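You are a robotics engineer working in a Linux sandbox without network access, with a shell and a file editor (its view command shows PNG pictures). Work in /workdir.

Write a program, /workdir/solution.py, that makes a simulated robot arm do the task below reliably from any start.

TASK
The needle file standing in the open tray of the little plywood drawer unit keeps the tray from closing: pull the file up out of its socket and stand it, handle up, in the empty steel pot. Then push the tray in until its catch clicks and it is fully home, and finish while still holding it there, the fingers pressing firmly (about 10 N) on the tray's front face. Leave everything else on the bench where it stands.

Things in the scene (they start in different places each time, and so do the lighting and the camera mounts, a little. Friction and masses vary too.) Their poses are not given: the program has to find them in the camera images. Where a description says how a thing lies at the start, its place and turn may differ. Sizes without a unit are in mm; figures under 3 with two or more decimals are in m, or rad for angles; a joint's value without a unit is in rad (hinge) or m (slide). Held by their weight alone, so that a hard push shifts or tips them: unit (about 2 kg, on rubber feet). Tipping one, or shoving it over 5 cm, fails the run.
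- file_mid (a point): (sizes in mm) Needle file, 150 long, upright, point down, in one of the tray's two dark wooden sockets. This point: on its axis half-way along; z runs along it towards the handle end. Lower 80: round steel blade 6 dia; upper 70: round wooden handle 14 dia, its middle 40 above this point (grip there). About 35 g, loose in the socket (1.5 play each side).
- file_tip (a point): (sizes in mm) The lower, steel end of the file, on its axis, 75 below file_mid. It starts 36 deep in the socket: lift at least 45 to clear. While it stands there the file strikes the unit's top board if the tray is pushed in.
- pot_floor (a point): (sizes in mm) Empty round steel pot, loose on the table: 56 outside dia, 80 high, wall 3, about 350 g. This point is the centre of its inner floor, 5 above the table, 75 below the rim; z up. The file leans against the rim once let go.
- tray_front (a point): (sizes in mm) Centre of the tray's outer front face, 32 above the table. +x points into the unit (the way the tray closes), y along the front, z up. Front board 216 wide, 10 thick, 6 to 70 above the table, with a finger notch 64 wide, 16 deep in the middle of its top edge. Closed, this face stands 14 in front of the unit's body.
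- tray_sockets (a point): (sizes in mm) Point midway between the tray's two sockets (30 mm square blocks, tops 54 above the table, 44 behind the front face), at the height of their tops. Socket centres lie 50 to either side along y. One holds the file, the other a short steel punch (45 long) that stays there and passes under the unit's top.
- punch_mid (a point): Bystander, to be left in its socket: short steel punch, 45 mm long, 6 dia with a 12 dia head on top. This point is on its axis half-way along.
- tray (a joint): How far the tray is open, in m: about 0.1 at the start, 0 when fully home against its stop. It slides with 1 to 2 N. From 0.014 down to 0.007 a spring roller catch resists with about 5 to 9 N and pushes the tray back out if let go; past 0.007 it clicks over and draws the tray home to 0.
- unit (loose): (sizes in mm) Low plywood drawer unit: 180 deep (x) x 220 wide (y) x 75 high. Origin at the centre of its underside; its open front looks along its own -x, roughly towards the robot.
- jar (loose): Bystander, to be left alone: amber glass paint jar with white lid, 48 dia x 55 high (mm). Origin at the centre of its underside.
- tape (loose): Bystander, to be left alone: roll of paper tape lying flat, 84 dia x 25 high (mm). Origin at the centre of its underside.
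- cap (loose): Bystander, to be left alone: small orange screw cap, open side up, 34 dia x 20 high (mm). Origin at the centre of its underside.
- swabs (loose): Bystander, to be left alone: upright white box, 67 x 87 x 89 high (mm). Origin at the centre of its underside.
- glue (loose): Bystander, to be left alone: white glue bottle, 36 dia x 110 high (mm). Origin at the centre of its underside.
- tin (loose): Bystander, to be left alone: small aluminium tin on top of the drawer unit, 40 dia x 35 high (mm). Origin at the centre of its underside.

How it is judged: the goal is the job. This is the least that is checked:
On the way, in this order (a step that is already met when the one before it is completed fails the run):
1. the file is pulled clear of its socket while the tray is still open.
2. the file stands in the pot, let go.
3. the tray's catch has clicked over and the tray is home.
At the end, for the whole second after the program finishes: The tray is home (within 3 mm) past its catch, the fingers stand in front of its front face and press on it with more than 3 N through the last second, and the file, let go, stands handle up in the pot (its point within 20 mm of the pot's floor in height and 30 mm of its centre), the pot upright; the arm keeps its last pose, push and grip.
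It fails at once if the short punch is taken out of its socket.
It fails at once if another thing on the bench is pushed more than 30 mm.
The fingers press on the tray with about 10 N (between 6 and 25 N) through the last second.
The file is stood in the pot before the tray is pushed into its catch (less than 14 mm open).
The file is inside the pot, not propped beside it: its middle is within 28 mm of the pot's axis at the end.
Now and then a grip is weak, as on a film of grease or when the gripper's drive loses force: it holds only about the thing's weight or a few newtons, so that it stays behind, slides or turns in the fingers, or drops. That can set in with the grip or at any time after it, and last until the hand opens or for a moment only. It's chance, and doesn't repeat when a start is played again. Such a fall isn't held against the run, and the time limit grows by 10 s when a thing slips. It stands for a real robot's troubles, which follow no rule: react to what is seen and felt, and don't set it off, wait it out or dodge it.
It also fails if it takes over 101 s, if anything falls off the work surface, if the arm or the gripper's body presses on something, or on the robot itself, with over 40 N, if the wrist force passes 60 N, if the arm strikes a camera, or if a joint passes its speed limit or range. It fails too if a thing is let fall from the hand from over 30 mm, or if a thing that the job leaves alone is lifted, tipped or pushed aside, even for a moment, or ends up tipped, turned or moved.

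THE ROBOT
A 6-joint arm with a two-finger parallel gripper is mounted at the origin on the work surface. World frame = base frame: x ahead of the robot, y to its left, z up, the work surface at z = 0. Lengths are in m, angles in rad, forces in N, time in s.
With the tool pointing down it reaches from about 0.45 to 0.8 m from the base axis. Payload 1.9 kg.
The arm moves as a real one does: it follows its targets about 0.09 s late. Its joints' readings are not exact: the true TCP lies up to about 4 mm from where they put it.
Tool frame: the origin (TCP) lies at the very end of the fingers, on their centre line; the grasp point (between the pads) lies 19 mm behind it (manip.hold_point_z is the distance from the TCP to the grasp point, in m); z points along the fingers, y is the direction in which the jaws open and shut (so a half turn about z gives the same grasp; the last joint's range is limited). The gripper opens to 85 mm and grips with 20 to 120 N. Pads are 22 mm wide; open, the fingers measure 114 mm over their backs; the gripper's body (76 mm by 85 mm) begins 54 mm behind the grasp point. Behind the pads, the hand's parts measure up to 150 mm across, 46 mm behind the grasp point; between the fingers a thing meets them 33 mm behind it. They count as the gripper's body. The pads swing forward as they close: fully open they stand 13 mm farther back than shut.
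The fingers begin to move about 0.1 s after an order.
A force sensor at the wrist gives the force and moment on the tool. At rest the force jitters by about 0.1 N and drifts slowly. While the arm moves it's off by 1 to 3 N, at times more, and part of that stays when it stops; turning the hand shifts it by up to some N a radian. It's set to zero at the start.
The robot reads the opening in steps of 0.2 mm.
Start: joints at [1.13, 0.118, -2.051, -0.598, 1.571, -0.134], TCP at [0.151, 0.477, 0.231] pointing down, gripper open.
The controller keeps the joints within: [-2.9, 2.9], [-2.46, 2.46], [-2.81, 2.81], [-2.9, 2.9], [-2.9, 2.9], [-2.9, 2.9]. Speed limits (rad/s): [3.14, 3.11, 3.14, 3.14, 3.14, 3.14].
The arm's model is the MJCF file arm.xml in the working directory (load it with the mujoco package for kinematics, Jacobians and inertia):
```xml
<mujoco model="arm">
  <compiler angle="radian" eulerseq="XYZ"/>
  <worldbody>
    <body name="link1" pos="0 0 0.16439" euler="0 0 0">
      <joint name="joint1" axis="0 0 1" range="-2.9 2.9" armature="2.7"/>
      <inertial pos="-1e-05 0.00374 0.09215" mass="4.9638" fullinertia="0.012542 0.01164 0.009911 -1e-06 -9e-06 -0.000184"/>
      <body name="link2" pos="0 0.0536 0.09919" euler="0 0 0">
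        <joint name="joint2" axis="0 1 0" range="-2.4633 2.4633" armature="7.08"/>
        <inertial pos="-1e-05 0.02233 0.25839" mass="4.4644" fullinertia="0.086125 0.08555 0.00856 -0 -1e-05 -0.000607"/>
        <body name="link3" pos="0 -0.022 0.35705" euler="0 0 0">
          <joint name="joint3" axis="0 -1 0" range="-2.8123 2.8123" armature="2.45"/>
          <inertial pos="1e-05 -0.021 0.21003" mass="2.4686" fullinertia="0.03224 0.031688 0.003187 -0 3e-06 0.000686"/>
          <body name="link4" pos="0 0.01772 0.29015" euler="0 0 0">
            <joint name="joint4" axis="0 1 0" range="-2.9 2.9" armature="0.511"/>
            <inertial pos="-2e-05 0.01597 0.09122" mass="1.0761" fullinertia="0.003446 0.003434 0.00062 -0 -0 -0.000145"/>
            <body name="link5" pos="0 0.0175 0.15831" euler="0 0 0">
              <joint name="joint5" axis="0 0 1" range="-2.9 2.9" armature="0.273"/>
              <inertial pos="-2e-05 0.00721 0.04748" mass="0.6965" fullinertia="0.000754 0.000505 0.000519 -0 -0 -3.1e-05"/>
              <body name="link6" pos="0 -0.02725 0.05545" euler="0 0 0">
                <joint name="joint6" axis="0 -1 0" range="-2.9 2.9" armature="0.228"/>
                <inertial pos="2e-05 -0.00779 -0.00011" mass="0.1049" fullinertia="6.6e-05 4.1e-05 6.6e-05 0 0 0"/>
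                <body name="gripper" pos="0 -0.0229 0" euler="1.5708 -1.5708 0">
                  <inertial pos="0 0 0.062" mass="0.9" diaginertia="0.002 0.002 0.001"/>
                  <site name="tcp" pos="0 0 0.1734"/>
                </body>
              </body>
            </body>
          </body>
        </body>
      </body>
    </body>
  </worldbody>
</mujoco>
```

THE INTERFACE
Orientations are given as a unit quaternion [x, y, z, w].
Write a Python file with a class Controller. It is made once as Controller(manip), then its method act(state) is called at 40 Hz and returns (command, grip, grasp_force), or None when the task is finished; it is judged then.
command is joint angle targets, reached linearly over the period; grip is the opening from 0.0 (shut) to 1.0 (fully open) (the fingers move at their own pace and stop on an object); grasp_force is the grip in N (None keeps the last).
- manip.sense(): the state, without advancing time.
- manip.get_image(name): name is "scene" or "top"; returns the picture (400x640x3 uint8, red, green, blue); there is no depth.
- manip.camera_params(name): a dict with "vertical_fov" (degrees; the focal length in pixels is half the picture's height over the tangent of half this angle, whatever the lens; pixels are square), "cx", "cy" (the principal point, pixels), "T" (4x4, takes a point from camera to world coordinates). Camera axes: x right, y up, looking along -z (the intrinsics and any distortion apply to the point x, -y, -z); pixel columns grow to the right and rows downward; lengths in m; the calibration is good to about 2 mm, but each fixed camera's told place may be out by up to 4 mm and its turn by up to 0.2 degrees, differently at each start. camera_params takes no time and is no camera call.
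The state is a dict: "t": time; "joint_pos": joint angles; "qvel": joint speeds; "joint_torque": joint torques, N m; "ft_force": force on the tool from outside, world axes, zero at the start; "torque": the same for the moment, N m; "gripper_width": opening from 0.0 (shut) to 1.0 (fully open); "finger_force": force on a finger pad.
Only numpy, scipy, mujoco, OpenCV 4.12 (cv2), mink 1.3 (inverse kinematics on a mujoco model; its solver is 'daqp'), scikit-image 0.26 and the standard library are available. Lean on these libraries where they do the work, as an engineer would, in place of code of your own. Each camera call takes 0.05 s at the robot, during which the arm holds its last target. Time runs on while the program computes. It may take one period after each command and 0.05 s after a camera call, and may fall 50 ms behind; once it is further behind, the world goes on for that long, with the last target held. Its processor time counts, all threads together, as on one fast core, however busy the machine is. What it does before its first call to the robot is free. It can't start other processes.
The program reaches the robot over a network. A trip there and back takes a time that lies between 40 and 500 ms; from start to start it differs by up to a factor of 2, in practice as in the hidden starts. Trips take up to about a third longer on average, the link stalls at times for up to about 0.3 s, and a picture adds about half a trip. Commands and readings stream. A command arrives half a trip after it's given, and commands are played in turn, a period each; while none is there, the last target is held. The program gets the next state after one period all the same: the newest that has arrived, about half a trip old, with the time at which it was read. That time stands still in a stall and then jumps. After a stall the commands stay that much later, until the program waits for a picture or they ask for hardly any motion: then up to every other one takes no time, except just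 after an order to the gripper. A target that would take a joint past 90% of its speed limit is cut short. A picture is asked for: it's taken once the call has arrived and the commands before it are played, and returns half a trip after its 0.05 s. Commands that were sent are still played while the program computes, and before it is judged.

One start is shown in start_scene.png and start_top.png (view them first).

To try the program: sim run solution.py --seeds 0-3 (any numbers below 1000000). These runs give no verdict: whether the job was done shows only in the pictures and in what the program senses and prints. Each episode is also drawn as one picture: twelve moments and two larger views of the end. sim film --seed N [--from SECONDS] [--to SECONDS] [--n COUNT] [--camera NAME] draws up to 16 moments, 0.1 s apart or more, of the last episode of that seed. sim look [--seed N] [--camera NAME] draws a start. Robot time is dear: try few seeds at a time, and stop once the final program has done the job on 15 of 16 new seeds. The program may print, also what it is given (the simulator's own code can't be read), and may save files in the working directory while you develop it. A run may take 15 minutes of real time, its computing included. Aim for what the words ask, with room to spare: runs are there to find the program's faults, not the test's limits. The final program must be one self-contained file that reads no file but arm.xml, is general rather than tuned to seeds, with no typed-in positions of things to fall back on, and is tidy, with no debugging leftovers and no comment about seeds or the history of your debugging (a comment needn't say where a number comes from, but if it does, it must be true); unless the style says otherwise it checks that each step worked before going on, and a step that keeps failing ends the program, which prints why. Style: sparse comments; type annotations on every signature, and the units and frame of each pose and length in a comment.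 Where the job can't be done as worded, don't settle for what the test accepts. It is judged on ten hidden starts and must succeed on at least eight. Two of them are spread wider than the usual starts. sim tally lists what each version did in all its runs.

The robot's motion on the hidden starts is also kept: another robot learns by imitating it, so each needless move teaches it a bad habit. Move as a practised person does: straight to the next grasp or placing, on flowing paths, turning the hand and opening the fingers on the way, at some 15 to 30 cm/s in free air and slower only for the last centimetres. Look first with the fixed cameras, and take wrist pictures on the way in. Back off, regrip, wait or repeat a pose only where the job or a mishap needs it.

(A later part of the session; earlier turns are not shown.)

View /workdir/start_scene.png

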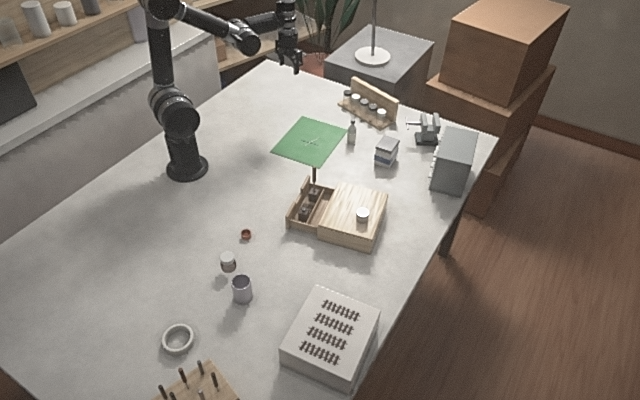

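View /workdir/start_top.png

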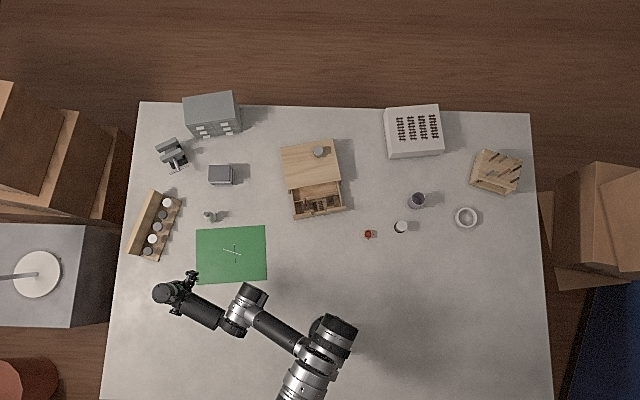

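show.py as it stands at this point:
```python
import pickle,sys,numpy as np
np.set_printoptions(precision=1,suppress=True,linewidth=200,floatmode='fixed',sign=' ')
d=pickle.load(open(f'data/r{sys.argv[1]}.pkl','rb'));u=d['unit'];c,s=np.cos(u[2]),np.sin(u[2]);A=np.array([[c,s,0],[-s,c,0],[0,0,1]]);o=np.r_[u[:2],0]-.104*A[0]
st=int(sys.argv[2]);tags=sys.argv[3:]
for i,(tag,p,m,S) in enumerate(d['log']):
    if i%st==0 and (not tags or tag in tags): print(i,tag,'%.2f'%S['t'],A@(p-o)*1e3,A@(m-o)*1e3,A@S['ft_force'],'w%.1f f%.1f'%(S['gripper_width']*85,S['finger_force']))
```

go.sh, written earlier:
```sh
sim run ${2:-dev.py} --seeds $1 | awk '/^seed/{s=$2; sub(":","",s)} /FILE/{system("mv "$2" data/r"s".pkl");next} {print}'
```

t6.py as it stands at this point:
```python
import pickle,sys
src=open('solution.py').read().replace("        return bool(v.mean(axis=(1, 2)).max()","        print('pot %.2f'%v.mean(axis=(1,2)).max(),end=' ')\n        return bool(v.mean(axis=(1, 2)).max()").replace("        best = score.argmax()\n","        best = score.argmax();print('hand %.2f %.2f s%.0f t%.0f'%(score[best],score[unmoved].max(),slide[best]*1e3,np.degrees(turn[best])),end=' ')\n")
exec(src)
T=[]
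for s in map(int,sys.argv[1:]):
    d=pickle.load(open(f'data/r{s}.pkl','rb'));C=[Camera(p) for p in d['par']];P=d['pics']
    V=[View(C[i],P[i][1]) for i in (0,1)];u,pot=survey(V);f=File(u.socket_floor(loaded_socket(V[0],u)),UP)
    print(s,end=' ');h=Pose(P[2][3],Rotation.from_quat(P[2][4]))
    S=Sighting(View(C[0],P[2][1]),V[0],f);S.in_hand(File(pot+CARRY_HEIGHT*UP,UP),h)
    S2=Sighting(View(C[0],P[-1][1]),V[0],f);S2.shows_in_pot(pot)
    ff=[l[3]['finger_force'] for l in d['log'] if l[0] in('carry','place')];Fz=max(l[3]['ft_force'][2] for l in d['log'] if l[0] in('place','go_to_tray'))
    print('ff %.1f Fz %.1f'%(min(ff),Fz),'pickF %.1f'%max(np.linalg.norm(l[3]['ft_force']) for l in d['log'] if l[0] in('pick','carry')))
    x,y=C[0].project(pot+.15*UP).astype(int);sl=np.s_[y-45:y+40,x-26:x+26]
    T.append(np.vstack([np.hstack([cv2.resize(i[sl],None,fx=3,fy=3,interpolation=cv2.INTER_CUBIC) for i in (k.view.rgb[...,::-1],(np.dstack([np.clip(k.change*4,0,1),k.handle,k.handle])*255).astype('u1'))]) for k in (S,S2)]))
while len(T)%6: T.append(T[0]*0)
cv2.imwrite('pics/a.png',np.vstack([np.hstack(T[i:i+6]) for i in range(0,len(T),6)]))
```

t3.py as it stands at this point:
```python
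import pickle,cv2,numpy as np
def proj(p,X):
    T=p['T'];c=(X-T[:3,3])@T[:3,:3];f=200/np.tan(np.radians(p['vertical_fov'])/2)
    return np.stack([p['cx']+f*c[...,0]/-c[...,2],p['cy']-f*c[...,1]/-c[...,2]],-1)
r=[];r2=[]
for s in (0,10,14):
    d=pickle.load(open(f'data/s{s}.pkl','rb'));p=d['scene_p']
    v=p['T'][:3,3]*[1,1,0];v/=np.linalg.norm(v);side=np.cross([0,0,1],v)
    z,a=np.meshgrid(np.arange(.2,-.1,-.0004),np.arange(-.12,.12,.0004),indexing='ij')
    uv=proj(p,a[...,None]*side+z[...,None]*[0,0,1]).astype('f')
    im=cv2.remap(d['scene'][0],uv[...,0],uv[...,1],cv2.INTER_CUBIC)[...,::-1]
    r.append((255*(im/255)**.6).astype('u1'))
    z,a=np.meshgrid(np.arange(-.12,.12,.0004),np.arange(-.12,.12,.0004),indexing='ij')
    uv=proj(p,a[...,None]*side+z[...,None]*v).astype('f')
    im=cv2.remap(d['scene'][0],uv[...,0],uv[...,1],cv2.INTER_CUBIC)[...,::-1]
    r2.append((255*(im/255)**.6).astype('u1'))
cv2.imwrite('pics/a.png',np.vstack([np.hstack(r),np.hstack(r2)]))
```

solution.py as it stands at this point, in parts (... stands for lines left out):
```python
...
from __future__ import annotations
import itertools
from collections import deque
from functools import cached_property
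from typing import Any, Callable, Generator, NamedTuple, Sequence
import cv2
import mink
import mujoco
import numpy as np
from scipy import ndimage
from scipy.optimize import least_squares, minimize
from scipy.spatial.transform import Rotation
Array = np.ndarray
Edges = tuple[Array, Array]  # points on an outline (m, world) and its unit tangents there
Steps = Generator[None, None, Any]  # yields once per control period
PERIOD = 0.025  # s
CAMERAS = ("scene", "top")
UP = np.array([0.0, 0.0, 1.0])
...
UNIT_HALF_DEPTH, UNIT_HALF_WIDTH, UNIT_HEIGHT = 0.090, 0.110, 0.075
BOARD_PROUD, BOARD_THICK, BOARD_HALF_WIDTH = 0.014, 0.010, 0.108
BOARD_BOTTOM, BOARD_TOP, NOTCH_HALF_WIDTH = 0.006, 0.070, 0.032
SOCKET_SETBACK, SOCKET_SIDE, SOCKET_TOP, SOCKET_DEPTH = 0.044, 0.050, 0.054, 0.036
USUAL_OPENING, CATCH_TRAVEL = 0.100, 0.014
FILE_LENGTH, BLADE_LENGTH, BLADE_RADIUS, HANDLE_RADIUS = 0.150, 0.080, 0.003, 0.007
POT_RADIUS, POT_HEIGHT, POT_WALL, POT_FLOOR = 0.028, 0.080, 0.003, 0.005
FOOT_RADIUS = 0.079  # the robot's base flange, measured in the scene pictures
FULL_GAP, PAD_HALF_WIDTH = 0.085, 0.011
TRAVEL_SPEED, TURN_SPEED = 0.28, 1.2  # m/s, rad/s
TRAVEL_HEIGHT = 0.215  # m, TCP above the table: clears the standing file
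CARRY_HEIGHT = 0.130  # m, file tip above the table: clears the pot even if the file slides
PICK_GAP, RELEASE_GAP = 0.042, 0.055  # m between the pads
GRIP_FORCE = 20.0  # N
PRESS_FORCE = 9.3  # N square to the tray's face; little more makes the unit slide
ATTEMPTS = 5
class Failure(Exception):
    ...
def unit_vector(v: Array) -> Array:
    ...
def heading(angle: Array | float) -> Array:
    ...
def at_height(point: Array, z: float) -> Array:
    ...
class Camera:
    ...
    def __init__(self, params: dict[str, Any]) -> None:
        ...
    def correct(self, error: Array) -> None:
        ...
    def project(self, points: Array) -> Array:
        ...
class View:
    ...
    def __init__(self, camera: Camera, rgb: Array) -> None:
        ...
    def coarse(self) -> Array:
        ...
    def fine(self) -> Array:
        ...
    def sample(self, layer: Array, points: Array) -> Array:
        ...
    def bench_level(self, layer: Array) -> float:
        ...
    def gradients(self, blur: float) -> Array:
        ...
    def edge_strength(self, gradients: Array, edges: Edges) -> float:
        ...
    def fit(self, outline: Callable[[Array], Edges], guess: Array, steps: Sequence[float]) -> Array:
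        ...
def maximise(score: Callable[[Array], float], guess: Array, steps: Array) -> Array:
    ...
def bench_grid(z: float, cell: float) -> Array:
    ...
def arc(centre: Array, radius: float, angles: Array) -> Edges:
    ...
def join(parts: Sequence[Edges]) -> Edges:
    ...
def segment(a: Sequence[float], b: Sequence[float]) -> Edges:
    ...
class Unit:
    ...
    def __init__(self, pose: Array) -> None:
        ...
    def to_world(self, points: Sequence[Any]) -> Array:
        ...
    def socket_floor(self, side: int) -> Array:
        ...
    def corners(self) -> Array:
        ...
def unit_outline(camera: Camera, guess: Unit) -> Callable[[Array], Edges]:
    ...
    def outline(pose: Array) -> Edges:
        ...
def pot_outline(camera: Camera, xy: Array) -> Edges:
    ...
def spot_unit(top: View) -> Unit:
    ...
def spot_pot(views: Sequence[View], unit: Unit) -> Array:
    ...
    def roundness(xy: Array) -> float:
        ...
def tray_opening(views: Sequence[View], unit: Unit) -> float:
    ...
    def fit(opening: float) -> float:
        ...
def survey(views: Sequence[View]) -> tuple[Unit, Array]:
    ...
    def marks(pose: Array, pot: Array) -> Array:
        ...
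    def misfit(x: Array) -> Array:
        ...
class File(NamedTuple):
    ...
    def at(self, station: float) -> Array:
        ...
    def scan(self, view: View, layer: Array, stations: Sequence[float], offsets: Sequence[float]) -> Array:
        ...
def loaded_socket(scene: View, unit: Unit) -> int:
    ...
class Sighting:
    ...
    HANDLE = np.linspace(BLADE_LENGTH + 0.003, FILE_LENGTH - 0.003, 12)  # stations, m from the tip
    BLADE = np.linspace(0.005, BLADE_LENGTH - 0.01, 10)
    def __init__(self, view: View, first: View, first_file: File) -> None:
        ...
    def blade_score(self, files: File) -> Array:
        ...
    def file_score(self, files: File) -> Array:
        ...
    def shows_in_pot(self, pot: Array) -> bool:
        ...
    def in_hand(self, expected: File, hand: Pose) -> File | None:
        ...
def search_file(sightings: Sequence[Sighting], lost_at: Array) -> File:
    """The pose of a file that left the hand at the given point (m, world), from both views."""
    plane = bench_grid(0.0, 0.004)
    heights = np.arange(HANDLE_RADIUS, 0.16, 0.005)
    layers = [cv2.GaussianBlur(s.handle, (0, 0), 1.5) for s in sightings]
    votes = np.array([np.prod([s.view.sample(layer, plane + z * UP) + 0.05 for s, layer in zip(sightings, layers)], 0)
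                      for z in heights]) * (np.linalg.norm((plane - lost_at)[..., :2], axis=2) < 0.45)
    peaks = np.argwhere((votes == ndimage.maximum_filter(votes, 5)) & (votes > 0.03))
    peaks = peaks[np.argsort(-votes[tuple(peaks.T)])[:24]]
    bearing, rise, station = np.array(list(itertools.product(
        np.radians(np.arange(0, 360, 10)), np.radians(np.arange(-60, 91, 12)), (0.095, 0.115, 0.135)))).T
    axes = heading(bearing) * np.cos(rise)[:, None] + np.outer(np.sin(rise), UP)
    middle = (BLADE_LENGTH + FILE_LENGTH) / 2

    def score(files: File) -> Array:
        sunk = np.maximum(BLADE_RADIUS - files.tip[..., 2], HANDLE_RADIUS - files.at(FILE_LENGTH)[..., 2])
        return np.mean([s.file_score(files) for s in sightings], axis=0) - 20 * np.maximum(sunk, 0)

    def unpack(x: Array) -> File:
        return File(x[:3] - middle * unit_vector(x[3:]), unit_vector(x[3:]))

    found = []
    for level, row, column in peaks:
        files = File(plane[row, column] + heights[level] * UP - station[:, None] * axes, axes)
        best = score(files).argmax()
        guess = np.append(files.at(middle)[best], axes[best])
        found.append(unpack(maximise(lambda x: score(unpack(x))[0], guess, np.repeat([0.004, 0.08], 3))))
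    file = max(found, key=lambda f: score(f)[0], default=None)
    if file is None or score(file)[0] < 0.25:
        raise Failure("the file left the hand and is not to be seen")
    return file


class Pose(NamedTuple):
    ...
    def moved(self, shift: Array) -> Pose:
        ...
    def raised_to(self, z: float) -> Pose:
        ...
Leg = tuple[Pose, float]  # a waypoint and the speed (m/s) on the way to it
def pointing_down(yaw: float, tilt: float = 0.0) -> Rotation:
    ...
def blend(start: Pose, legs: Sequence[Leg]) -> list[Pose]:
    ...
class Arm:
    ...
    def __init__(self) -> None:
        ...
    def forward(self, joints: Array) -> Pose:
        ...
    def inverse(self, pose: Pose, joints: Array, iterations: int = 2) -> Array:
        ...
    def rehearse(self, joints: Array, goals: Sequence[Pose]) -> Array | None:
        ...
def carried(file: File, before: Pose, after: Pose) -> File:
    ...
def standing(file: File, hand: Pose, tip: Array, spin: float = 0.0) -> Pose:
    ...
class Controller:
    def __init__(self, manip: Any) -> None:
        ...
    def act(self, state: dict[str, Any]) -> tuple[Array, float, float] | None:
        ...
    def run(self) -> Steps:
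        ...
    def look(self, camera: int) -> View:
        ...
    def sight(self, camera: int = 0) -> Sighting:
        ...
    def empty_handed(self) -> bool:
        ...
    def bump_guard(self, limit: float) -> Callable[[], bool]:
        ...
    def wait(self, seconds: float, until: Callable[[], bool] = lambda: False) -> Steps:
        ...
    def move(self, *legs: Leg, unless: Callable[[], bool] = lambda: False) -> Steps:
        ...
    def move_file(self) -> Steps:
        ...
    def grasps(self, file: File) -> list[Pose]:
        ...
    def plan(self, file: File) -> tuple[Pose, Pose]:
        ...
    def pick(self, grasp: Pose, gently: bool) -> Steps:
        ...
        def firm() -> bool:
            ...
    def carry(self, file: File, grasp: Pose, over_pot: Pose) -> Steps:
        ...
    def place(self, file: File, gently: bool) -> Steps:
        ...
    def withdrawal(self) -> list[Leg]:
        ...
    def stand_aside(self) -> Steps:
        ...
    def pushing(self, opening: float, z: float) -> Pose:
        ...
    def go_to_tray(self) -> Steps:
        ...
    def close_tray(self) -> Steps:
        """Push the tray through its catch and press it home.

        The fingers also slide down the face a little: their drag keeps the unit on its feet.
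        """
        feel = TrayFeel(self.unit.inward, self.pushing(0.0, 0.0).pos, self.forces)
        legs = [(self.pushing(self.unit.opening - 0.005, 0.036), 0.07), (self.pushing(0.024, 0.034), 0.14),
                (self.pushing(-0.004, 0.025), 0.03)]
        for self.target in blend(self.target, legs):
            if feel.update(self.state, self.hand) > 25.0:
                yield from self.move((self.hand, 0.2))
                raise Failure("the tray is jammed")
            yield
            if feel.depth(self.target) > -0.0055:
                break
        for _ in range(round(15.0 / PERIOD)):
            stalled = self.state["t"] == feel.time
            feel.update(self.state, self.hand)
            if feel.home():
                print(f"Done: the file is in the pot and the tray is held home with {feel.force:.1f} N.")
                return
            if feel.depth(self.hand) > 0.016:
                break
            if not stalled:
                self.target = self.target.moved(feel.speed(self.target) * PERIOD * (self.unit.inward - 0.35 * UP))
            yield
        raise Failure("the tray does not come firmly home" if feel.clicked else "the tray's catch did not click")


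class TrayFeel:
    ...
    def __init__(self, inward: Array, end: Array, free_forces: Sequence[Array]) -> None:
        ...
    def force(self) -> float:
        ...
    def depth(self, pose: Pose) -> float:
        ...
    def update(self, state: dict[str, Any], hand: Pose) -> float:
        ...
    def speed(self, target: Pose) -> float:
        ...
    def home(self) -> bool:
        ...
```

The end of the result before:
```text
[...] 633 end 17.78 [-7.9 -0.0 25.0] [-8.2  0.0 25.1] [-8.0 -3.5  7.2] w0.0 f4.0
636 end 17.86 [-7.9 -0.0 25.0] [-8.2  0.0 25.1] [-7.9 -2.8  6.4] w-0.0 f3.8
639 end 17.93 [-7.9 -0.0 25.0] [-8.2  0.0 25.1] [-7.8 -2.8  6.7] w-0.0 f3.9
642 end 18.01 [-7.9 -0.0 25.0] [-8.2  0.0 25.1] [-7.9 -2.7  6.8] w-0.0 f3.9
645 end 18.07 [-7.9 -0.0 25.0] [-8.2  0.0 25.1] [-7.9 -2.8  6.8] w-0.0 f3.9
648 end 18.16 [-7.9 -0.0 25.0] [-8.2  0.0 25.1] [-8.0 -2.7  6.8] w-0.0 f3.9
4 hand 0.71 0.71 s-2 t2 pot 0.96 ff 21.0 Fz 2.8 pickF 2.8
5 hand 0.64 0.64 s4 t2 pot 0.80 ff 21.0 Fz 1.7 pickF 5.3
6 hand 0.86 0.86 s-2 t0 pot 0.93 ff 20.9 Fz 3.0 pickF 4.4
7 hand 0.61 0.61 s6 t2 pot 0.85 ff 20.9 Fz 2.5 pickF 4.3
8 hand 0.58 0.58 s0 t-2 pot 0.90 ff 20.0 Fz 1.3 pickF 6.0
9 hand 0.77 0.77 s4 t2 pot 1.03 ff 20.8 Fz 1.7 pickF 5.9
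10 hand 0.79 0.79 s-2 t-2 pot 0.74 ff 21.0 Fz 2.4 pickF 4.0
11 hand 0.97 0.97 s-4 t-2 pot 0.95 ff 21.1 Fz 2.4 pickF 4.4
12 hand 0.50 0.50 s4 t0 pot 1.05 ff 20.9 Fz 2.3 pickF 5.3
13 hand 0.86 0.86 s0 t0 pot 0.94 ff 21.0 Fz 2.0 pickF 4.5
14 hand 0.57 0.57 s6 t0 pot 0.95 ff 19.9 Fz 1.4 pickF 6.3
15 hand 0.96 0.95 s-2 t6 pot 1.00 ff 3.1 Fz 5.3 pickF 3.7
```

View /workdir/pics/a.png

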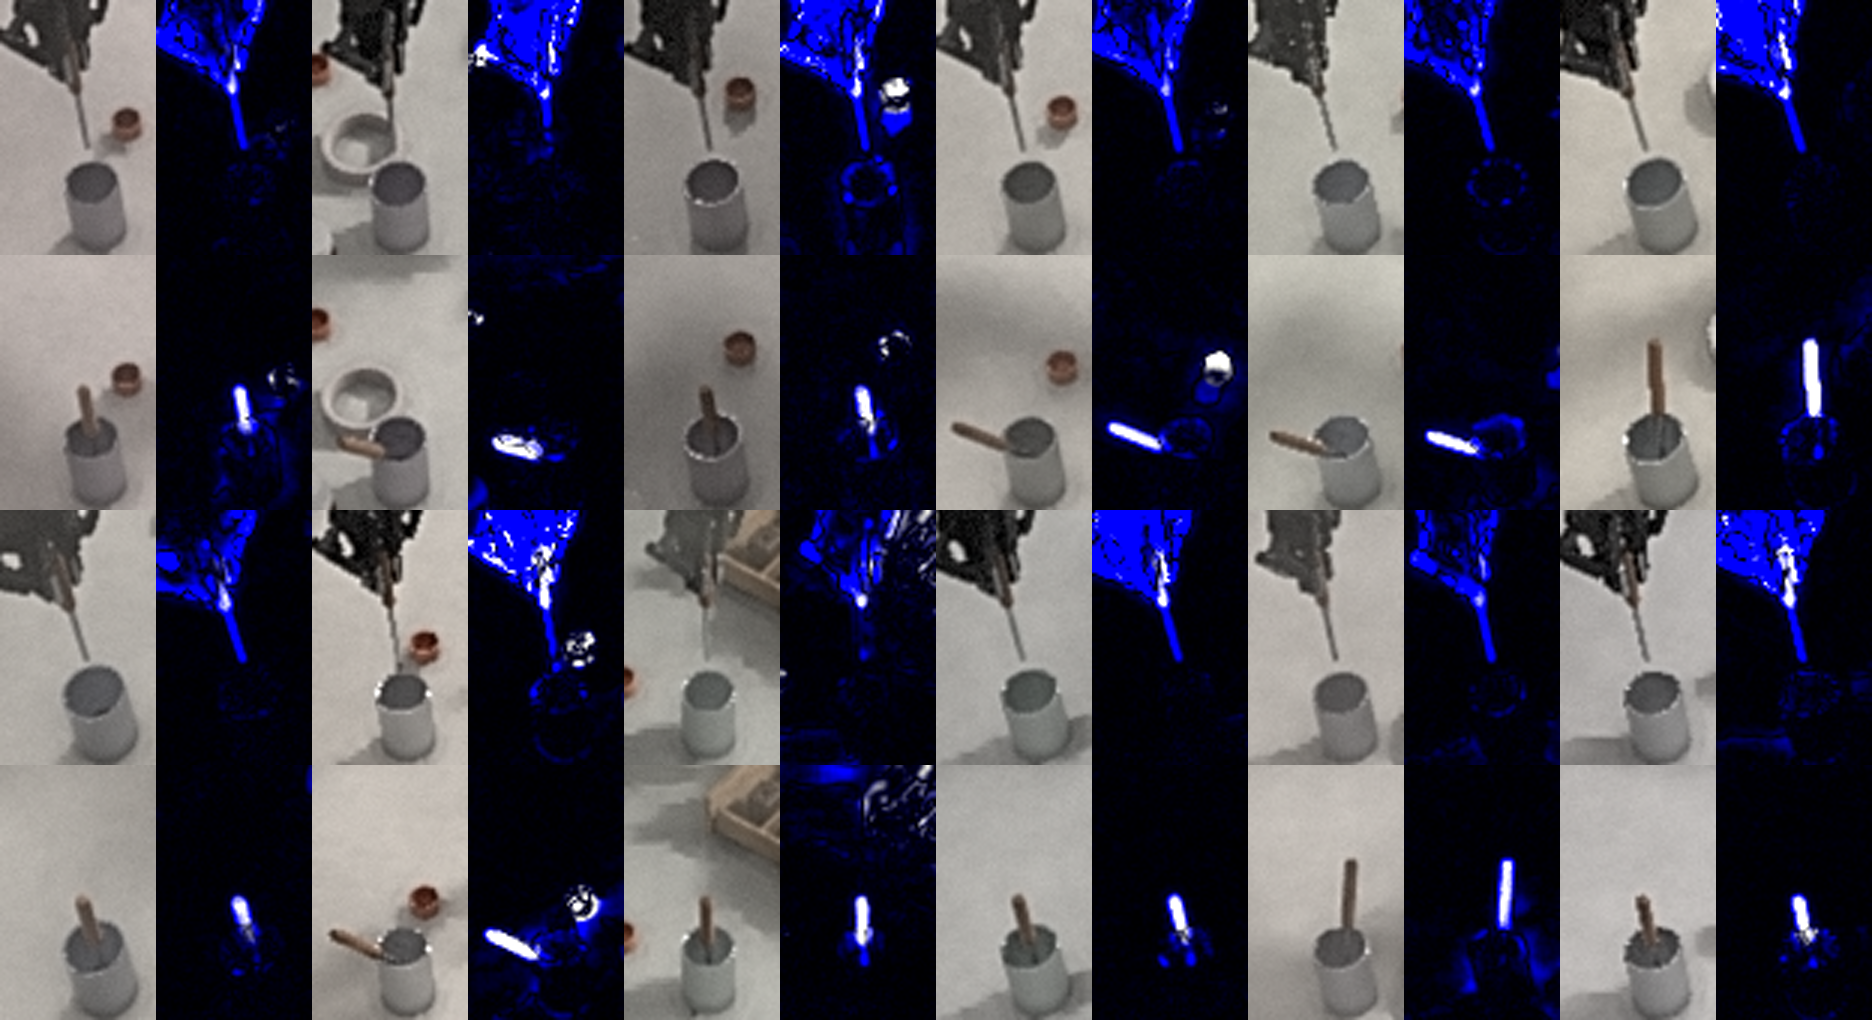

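```bash
cd /workdir; python show.py 15 1 carry place | awk '{split($NF,a,"f"); if (a[2]<19) print}' | head -20
sed -i 's/self.unit.inward - 0.35 \* UP/self.unit.inward - 0.7 * UP/' solution.py
cat > sab.py <<'E'

def sabotage(s,tag,r):
    if tag=='carry' and s.dropped is False:
        s.k=getattr(s,'k',0)+1
        if s.k>WHEN: s.dropped=LONG;print('sabotage at',s.state['t'],s.target.pos.round(3))
    if s.dropped:
        s.dropped-=1;return r[0],GAP/FULL_GAP,r[2]
    return r
E
cat > drop.sh <<'E'
(cat solution.py hook.py sab.py; echo "WHEN,LONG,GAP=$2,${3:-12},${4:-.019}") > dev.py; sh go.sh $1 | grep -v -e printed -e '^1 run'
E
sh drop.sh 16 85; sh drop.sh 17 70; sh drop.sh 18 30;  sh drop.sh 19 2 22
```

```text
291 place 8.84 [ -78.7 -478.9  148.7] [ -78.0 -479.5  202.8] [-0.2 -0.4  0.0] w13.8 f7.6
292 place 8.87 [ -78.7 -478.9  145.0] [ -78.0 -479.4  198.7] [ 0.1 -0.7  0.5] w14.0 f3.5
293 place 8.89 [ -78.7 -478.9  141.5] [ -78.1 -479.4  194.5] [-0.8 -1.1  0.5] w14.0 f3.1
seed 16: stopped at 17.11 s: the arm or the gripper's body pressed on something with over 40 N (gripper body on pot_c7) (17.11 s, 1.88 s of it while the program computed)
  peaks (forces smoothed over 0.04 s; joint_speed as a share of its limit): {'wrist_N': 43.26, 'joint_speed': 0.46}
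    sabotage at 6.5833 [ 0.491 -0.253  0.238]
    The file slipped out of the fingers.
    t 10.6 file [ 0.485 -0.285  0.004] [-0.07 -1.    0.02]
seed 16 drawn, picture: /workdir/pics/film_41_16.png
seed 17: ran (19.59 s, 0.37 s of it while the program computed)
  peaks (forces smoothed over 0.04 s; joint_speed as a share of its limit): {'wrist_N': 12.4, 'joint_speed': 0.33}
    sabotage at 6.725 [ 0.375 -0.285  0.238]
    Done: the file is in the pot and the tray is held home with 8.8 N.
    hold [9.3 8.9 8.8] [9.3 9.2 8.9] depth 3.9
seed 17 drawn, picture: /workdir/pics/film_42_17.png
seed 18: ran (14.52 s, 2.83 s of it while the program computed)
  peaks (forces smoothed over 0.04 s; joint_speed as a share of its limit): {'wrist_N': 2.87, 'joint_speed': 0.24}
    sabotage at 5.2583 [0.46  0.176 0.204]
    The file slipped out of the fingers.
    t 8.1 file [0.512 0.122 0.111] [-0.34  0.65 -0.68]
    Stopped: the arm cannot take the file from where it is to the pot.
    hold [ 0.  -0.8  0.1] [ 0.  -0.6  0.2] depth -216.9
seed 18 drawn, picture: /workdir/pics/film_43_18.png
seed 19: ran (23.52 s, 0.37 s of it while the program computed)
  peaks (forces smoothed over 0.04 s; joint_speed as a share of its limit): {'wrist_N': 13.15, 'joint_speed': 0.28}
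    sabotage at 4.7417 [0.551 0.076 0.126]
    The file slipped out of the fingers.
    Done: the file is in the pot and the tray is held home with 8.9 N.
    hold [9.9 9.6 7.9] [9.9 9.9 8.1] depth 4.3
seed 19 drawn, picture: /workdir/pics/film_44_19.png
```

```bash
cd /workdir; python show.py 15 3 place | tail -14; python show.py 17 4 carry place | tail -22; sim film --seed 18 --from 5.3 --to 6.4 --n 6
```

View /workdir/pics/film_41_16.png

View /workdir/pics/film_43_18.png

```text
282 place 8.62 [ -78.7 -478.9  184.3] [ -77.4 -479.9  234.1] [-0.3 -0.1  1.1] w13.4 f21.0
285 place 8.69 [ -78.7 -478.9  172.3] [ -77.6 -479.8  225.9] [-0.2 -0.3  0.6] w13.4 f21.0
288 place 8.77 [ -78.7 -478.9  160.3] [ -77.8 -479.6  214.9] [ 0.0 -0.6  0.9] w13.4 f21.0
291 place 8.84 [ -78.7 -478.9  148.7] [ -78.0 -479.5  202.8] [-0.2 -0.4  0.0] w13.8 f7.6
294 place 8.92 [ -78.7 -478.9  138.2] [ -78.1 -479.4  190.4] [ 0.1 -1.0 -0.2] w13.2 f25.0
297 place 8.99 [ -78.7 -478.9  129.6] [ -78.1 -479.4  178.2] [-0.2 -0.4 -0.0] w13.2 f22.8
300 place 9.07 [ -78.7 -478.9  123.2] [ -78.1 -479.4  166.2] [ 0.2 -0.9 -0.1] w13.2 f22.8
303 place 9.13 [ -78.7 -478.9  118.8] [ -78.1 -479.4  155.6] [-0.6 -0.2 -0.5] w13.2 f22.8
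306 place 9.21 [ -78.7 -478.9  116.2] [ -78.3 -479.3  144.1] [-0.1 -0.6 -0.5] w13.2 f22.8
309 place 9.29 [ -78.7 -478.9  114.8] [ -78.4 -479.2  133.0] [ 0.0 -0.3  0.1] w13.2 f22.8
312 place 9.37 [ -78.7 -478.9  114.4] [ -78.6 -479.1  125.3] [-0.2 -0.0 -0.6] w13.2 f22.8
315 place 9.44 [ -78.7 -478.9  114.3] [ -78.6 -479.0  120.3] [ 0.1 -0.3 -0.8] w13.2 f22.8
318 place 9.51 [ -78.7 -478.9  114.3] [ -78.5 -479.1  117.6] [ 0.0 -0.6  0.1] w13.2 f22.8
321 place 9.59 [ -78.7 -478.9  114.3] [ -78.5 -479.1  115.6] [-0.2 -0.2 -0.5] w13.2 f22.8
168 carry 5.08 [-56.0 -50.0 126.9] [-55.8 -50.2 126.8] [ 0.2  0.3  2.6] w13.4 f21.0
172 carry 5.17 [-56.0 -50.0 130.2] [-55.8 -50.2 126.8] [-0.2  0.3  3.2] w13.4 f21.1
176 carry 5.28 [-56.0 -50.0 137.9] [-55.7 -50.2 126.8] [-0.1  0.3  3.7] w13.4 f21.2
180 carry 5.37 [-56.0 -50.0 148.9] [-55.7 -50.2 126.8] [-0.1  0.3  3.6] w13.4 f21.2
184 carry 5.47 [-56.0 -50.0 161.5] [-57.7 -49.5 127.3] [ 2.3 -1.2 -1.1] w13.4 f21.1
188 carry 5.58 [-56.0 -50.0 176.4] [-58.3 -49.3 135.8] [ 0.7 -0.4  0.0] w13.4 f21.0
192 carry 5.67 [-56.0 -50.0 194.2] [-57.7 -49.5 147.0] [-0.2 -0.1 -0.4] w13.4 f20.9
196 carry 5.78 [-56.8 -50.8 213.0] [-57.6 -49.5 160.1] [ 0.2  0.5 -0.8] w13.4 f20.9
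200 carry 5.88 [-61.4 -56.0 228.0] [-57.7 -49.5 176.3] [ 0.4  0.0 -0.8] w13.4 f20.9
204 carry 5.92 [-72.6 -68.5 236.0] [-57.7 -49.5 183.5] [ 0.5 -0.6  0.2] w13.4 f20.9
208 carry 5.92 [-89.3 -87.1 238.2] [-57.7 -49.5 183.5] [ 0.5 -0.6  0.2] w13.4 f20.9
212 carry 6.17 [-107.9 -107.9  238.3] [-57.6 -52.0 222.4] [ 0.7  0.1  1.3] w13.4 f20.9
216 carry 6.28 [-126.6 -128.7  238.3] [-61.0 -53.1 221.6] [ 1.6  0.5 -1.4] w13.4 f20.9
220 carry 6.38 [-145.2 -149.6  238.3] [-68.8 -63.0 231.0] [ 1.4  0.6 -0.5] w13.4 f20.9
224 carry 6.47 [-163.9 -170.4  238.3] [-81.0 -81.2 240.3] [ 1.5  0.4  1.5] w13.4 f20.9
228 carry 6.58 [-182.6 -191.3  238.3] [-100.3 -101.3  240.0] [ 0.7  0.1 -0.2] w13.4 f20.9
232 carry 6.67 [-201.3 -212.1  238.3] [-120.2 -121.9  238.5] [-0.0 -0.4 -0.0] w13.4 f20.9
236 carry 6.78 [-219.5 -232.4  238.3] [-139.1 -142.7  238.3] [ 0.3 -0.4 -0.5] w13.4 f20.9
240 carry 6.88 [-234.2 -248.8  238.3] [-159.3 -165.4  238.4] [ 0.1  0.2 -0.3] w13.4 f20.9
244 carry 6.97 [-242.5 -258.0  238.3] [-176.5 -184.5  238.5] [ 1.6  0.1 -0.8] w13.4 f20.9
248 carry 7.08 [-244.9 -260.8  238.3] [-195.2 -205.3  238.5] [-0.4  0.9 -0.1] w13.4 f20.9
252 place 7.18 [-245.1 -261.0  238.3] [-215.1 -227.5  238.5] [-0.4 -0.6  1.0] w16.9 f0.0
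picture: /workdir/pics/part_0_18.png
```

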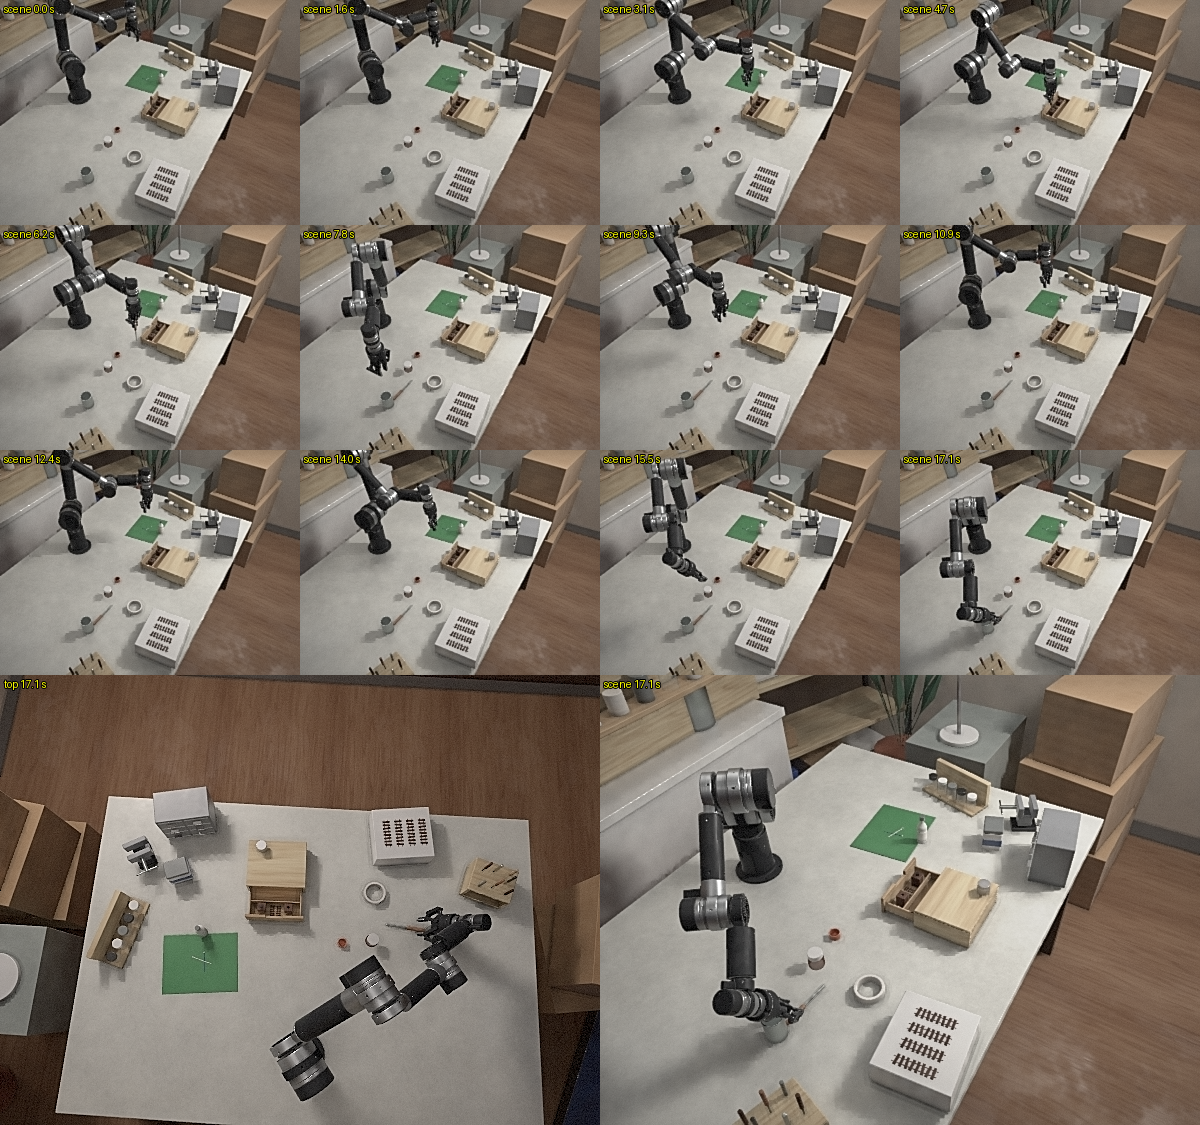

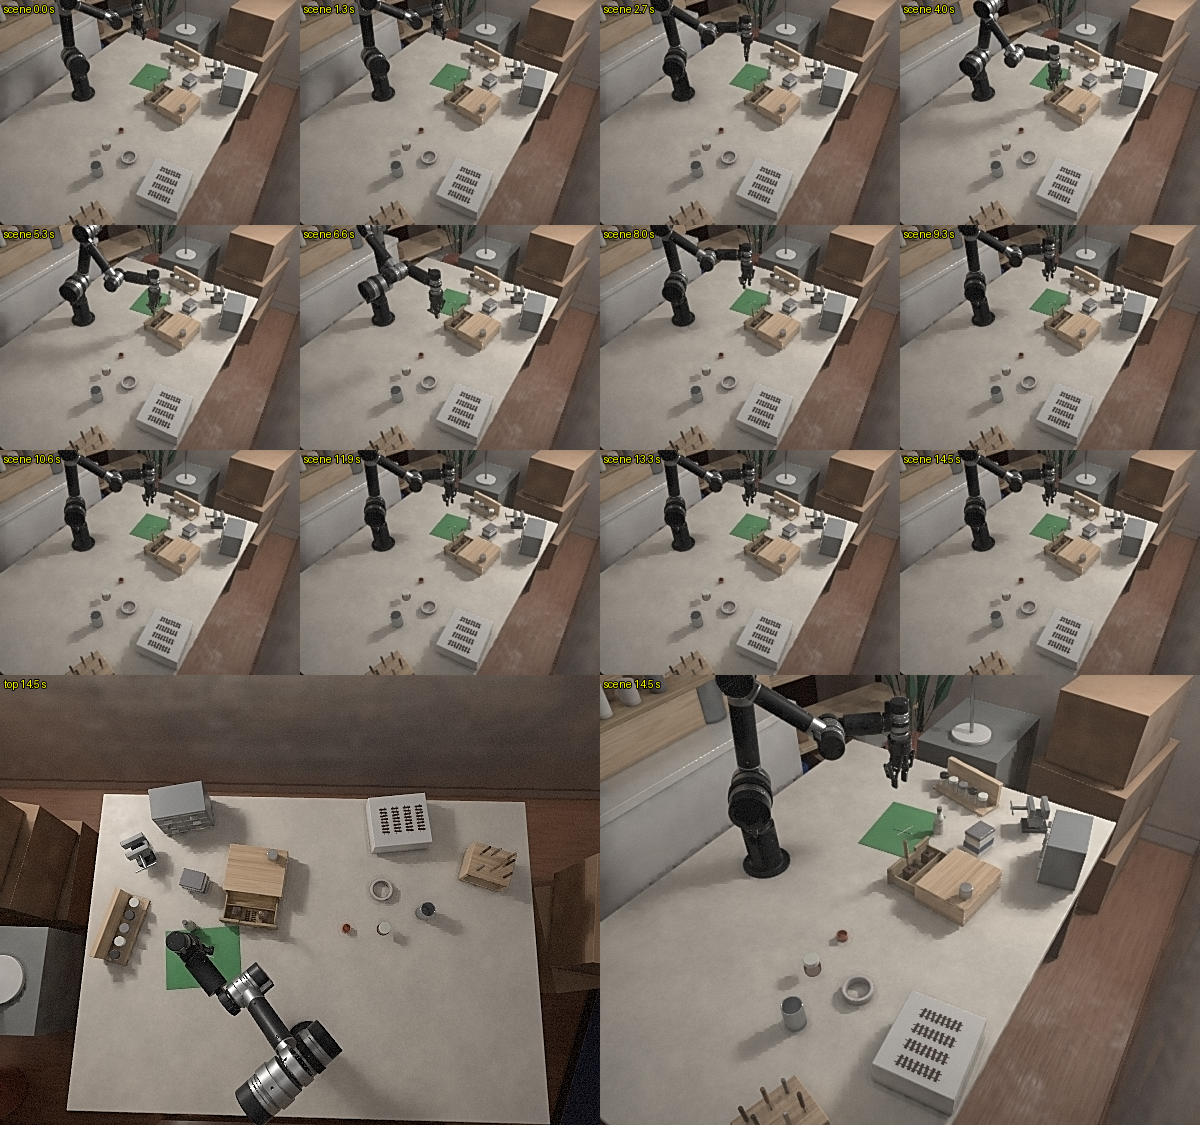

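```bash
cd /workdir; cat > t7.py <<'E'
import pickle,sys,time
src=open('solution.py').read().replace("    file = max(found,","    print(np.sort([score(f)[0] for f in found])[::-1][:8].round(2))\n    file = max(found,")
exec(src)
T=[]
for s in map(int,sys.argv[1:]):
    d=pickle.load(open(f'data/r{s}.pkl','rb'));C=[Camera(p) for p in d['par']];P=d['pics']
    V=[View(C[i],P[i][1]) for i in (0,1)];u,pot=survey(V);f=File(u.socket_floor(loaded_socket(V[0],u)),UP)
    for k in [k for k in range(2,len(P)) if P[k][0]==1][:2]:
        S=[Sighting(View(C[i],P[k-1+i][1]),V[i],f) for i in (0,1)]
        try: g=search_file(S,(f.tip+pot)/2)
        except Failure as e: print(e);g=None
        print(s,g,[x.file_score(f) for x in S], S[0].shows_in_socket() if hasattr(S[0],'shows_in_socket') else '');g=g or f;row=[]
        for x,v in zip(S,V):
            uv=v.camera.project(np.array([g.tip,g.at(.08),g.at(.15)]));M=np.c_[np.eye(2)*3.5,160-3.5*uv[1]]
            for i in (v.rgb[...,::-1],x.view.rgb[...,::-1],(np.dstack([np.clip(x.change*4,0,1),x.handle,x.handle])*255).astype('u1')):
                row.append(cv2.warpAffine(i,M,(320,320),flags=cv2.INTER_CUBIC))
            for p in (uv*3.5+M[:,2]): cv2.circle(row[-2],tuple(map(int,p)),2,(0,255,0))
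        T.append(np.hstack(row))
cv2.imwrite('pics/a.png',np.vstack(T))
E
python t7.py 17 18
```

View /workdir/pics/a.png

View /workdir/pics/film_42_17.png

```text
[0.76 0.6  0.57 0.55 0.54 0.54 0.53 0.52]
17 File(tip=array([ 0.36957173, -0.31966358,  0.00924369]), axis=array([-0.50236076, -0.13279486,  0.8543999 ])) [array([0.07100277], dtype=float32), array([-0.09452938], dtype=float32)] 
[0.62 0.54 0.52 0.5  0.48 0.47 0.46 0.44]
18 File(tip=array([0.51211459, 0.12197691, 0.11122713]), axis=array([-0.342329  ,  0.65308505, -0.67549299])) [array([0.09470749], dtype=float32), array([0.4587003], dtype=float32)]
```

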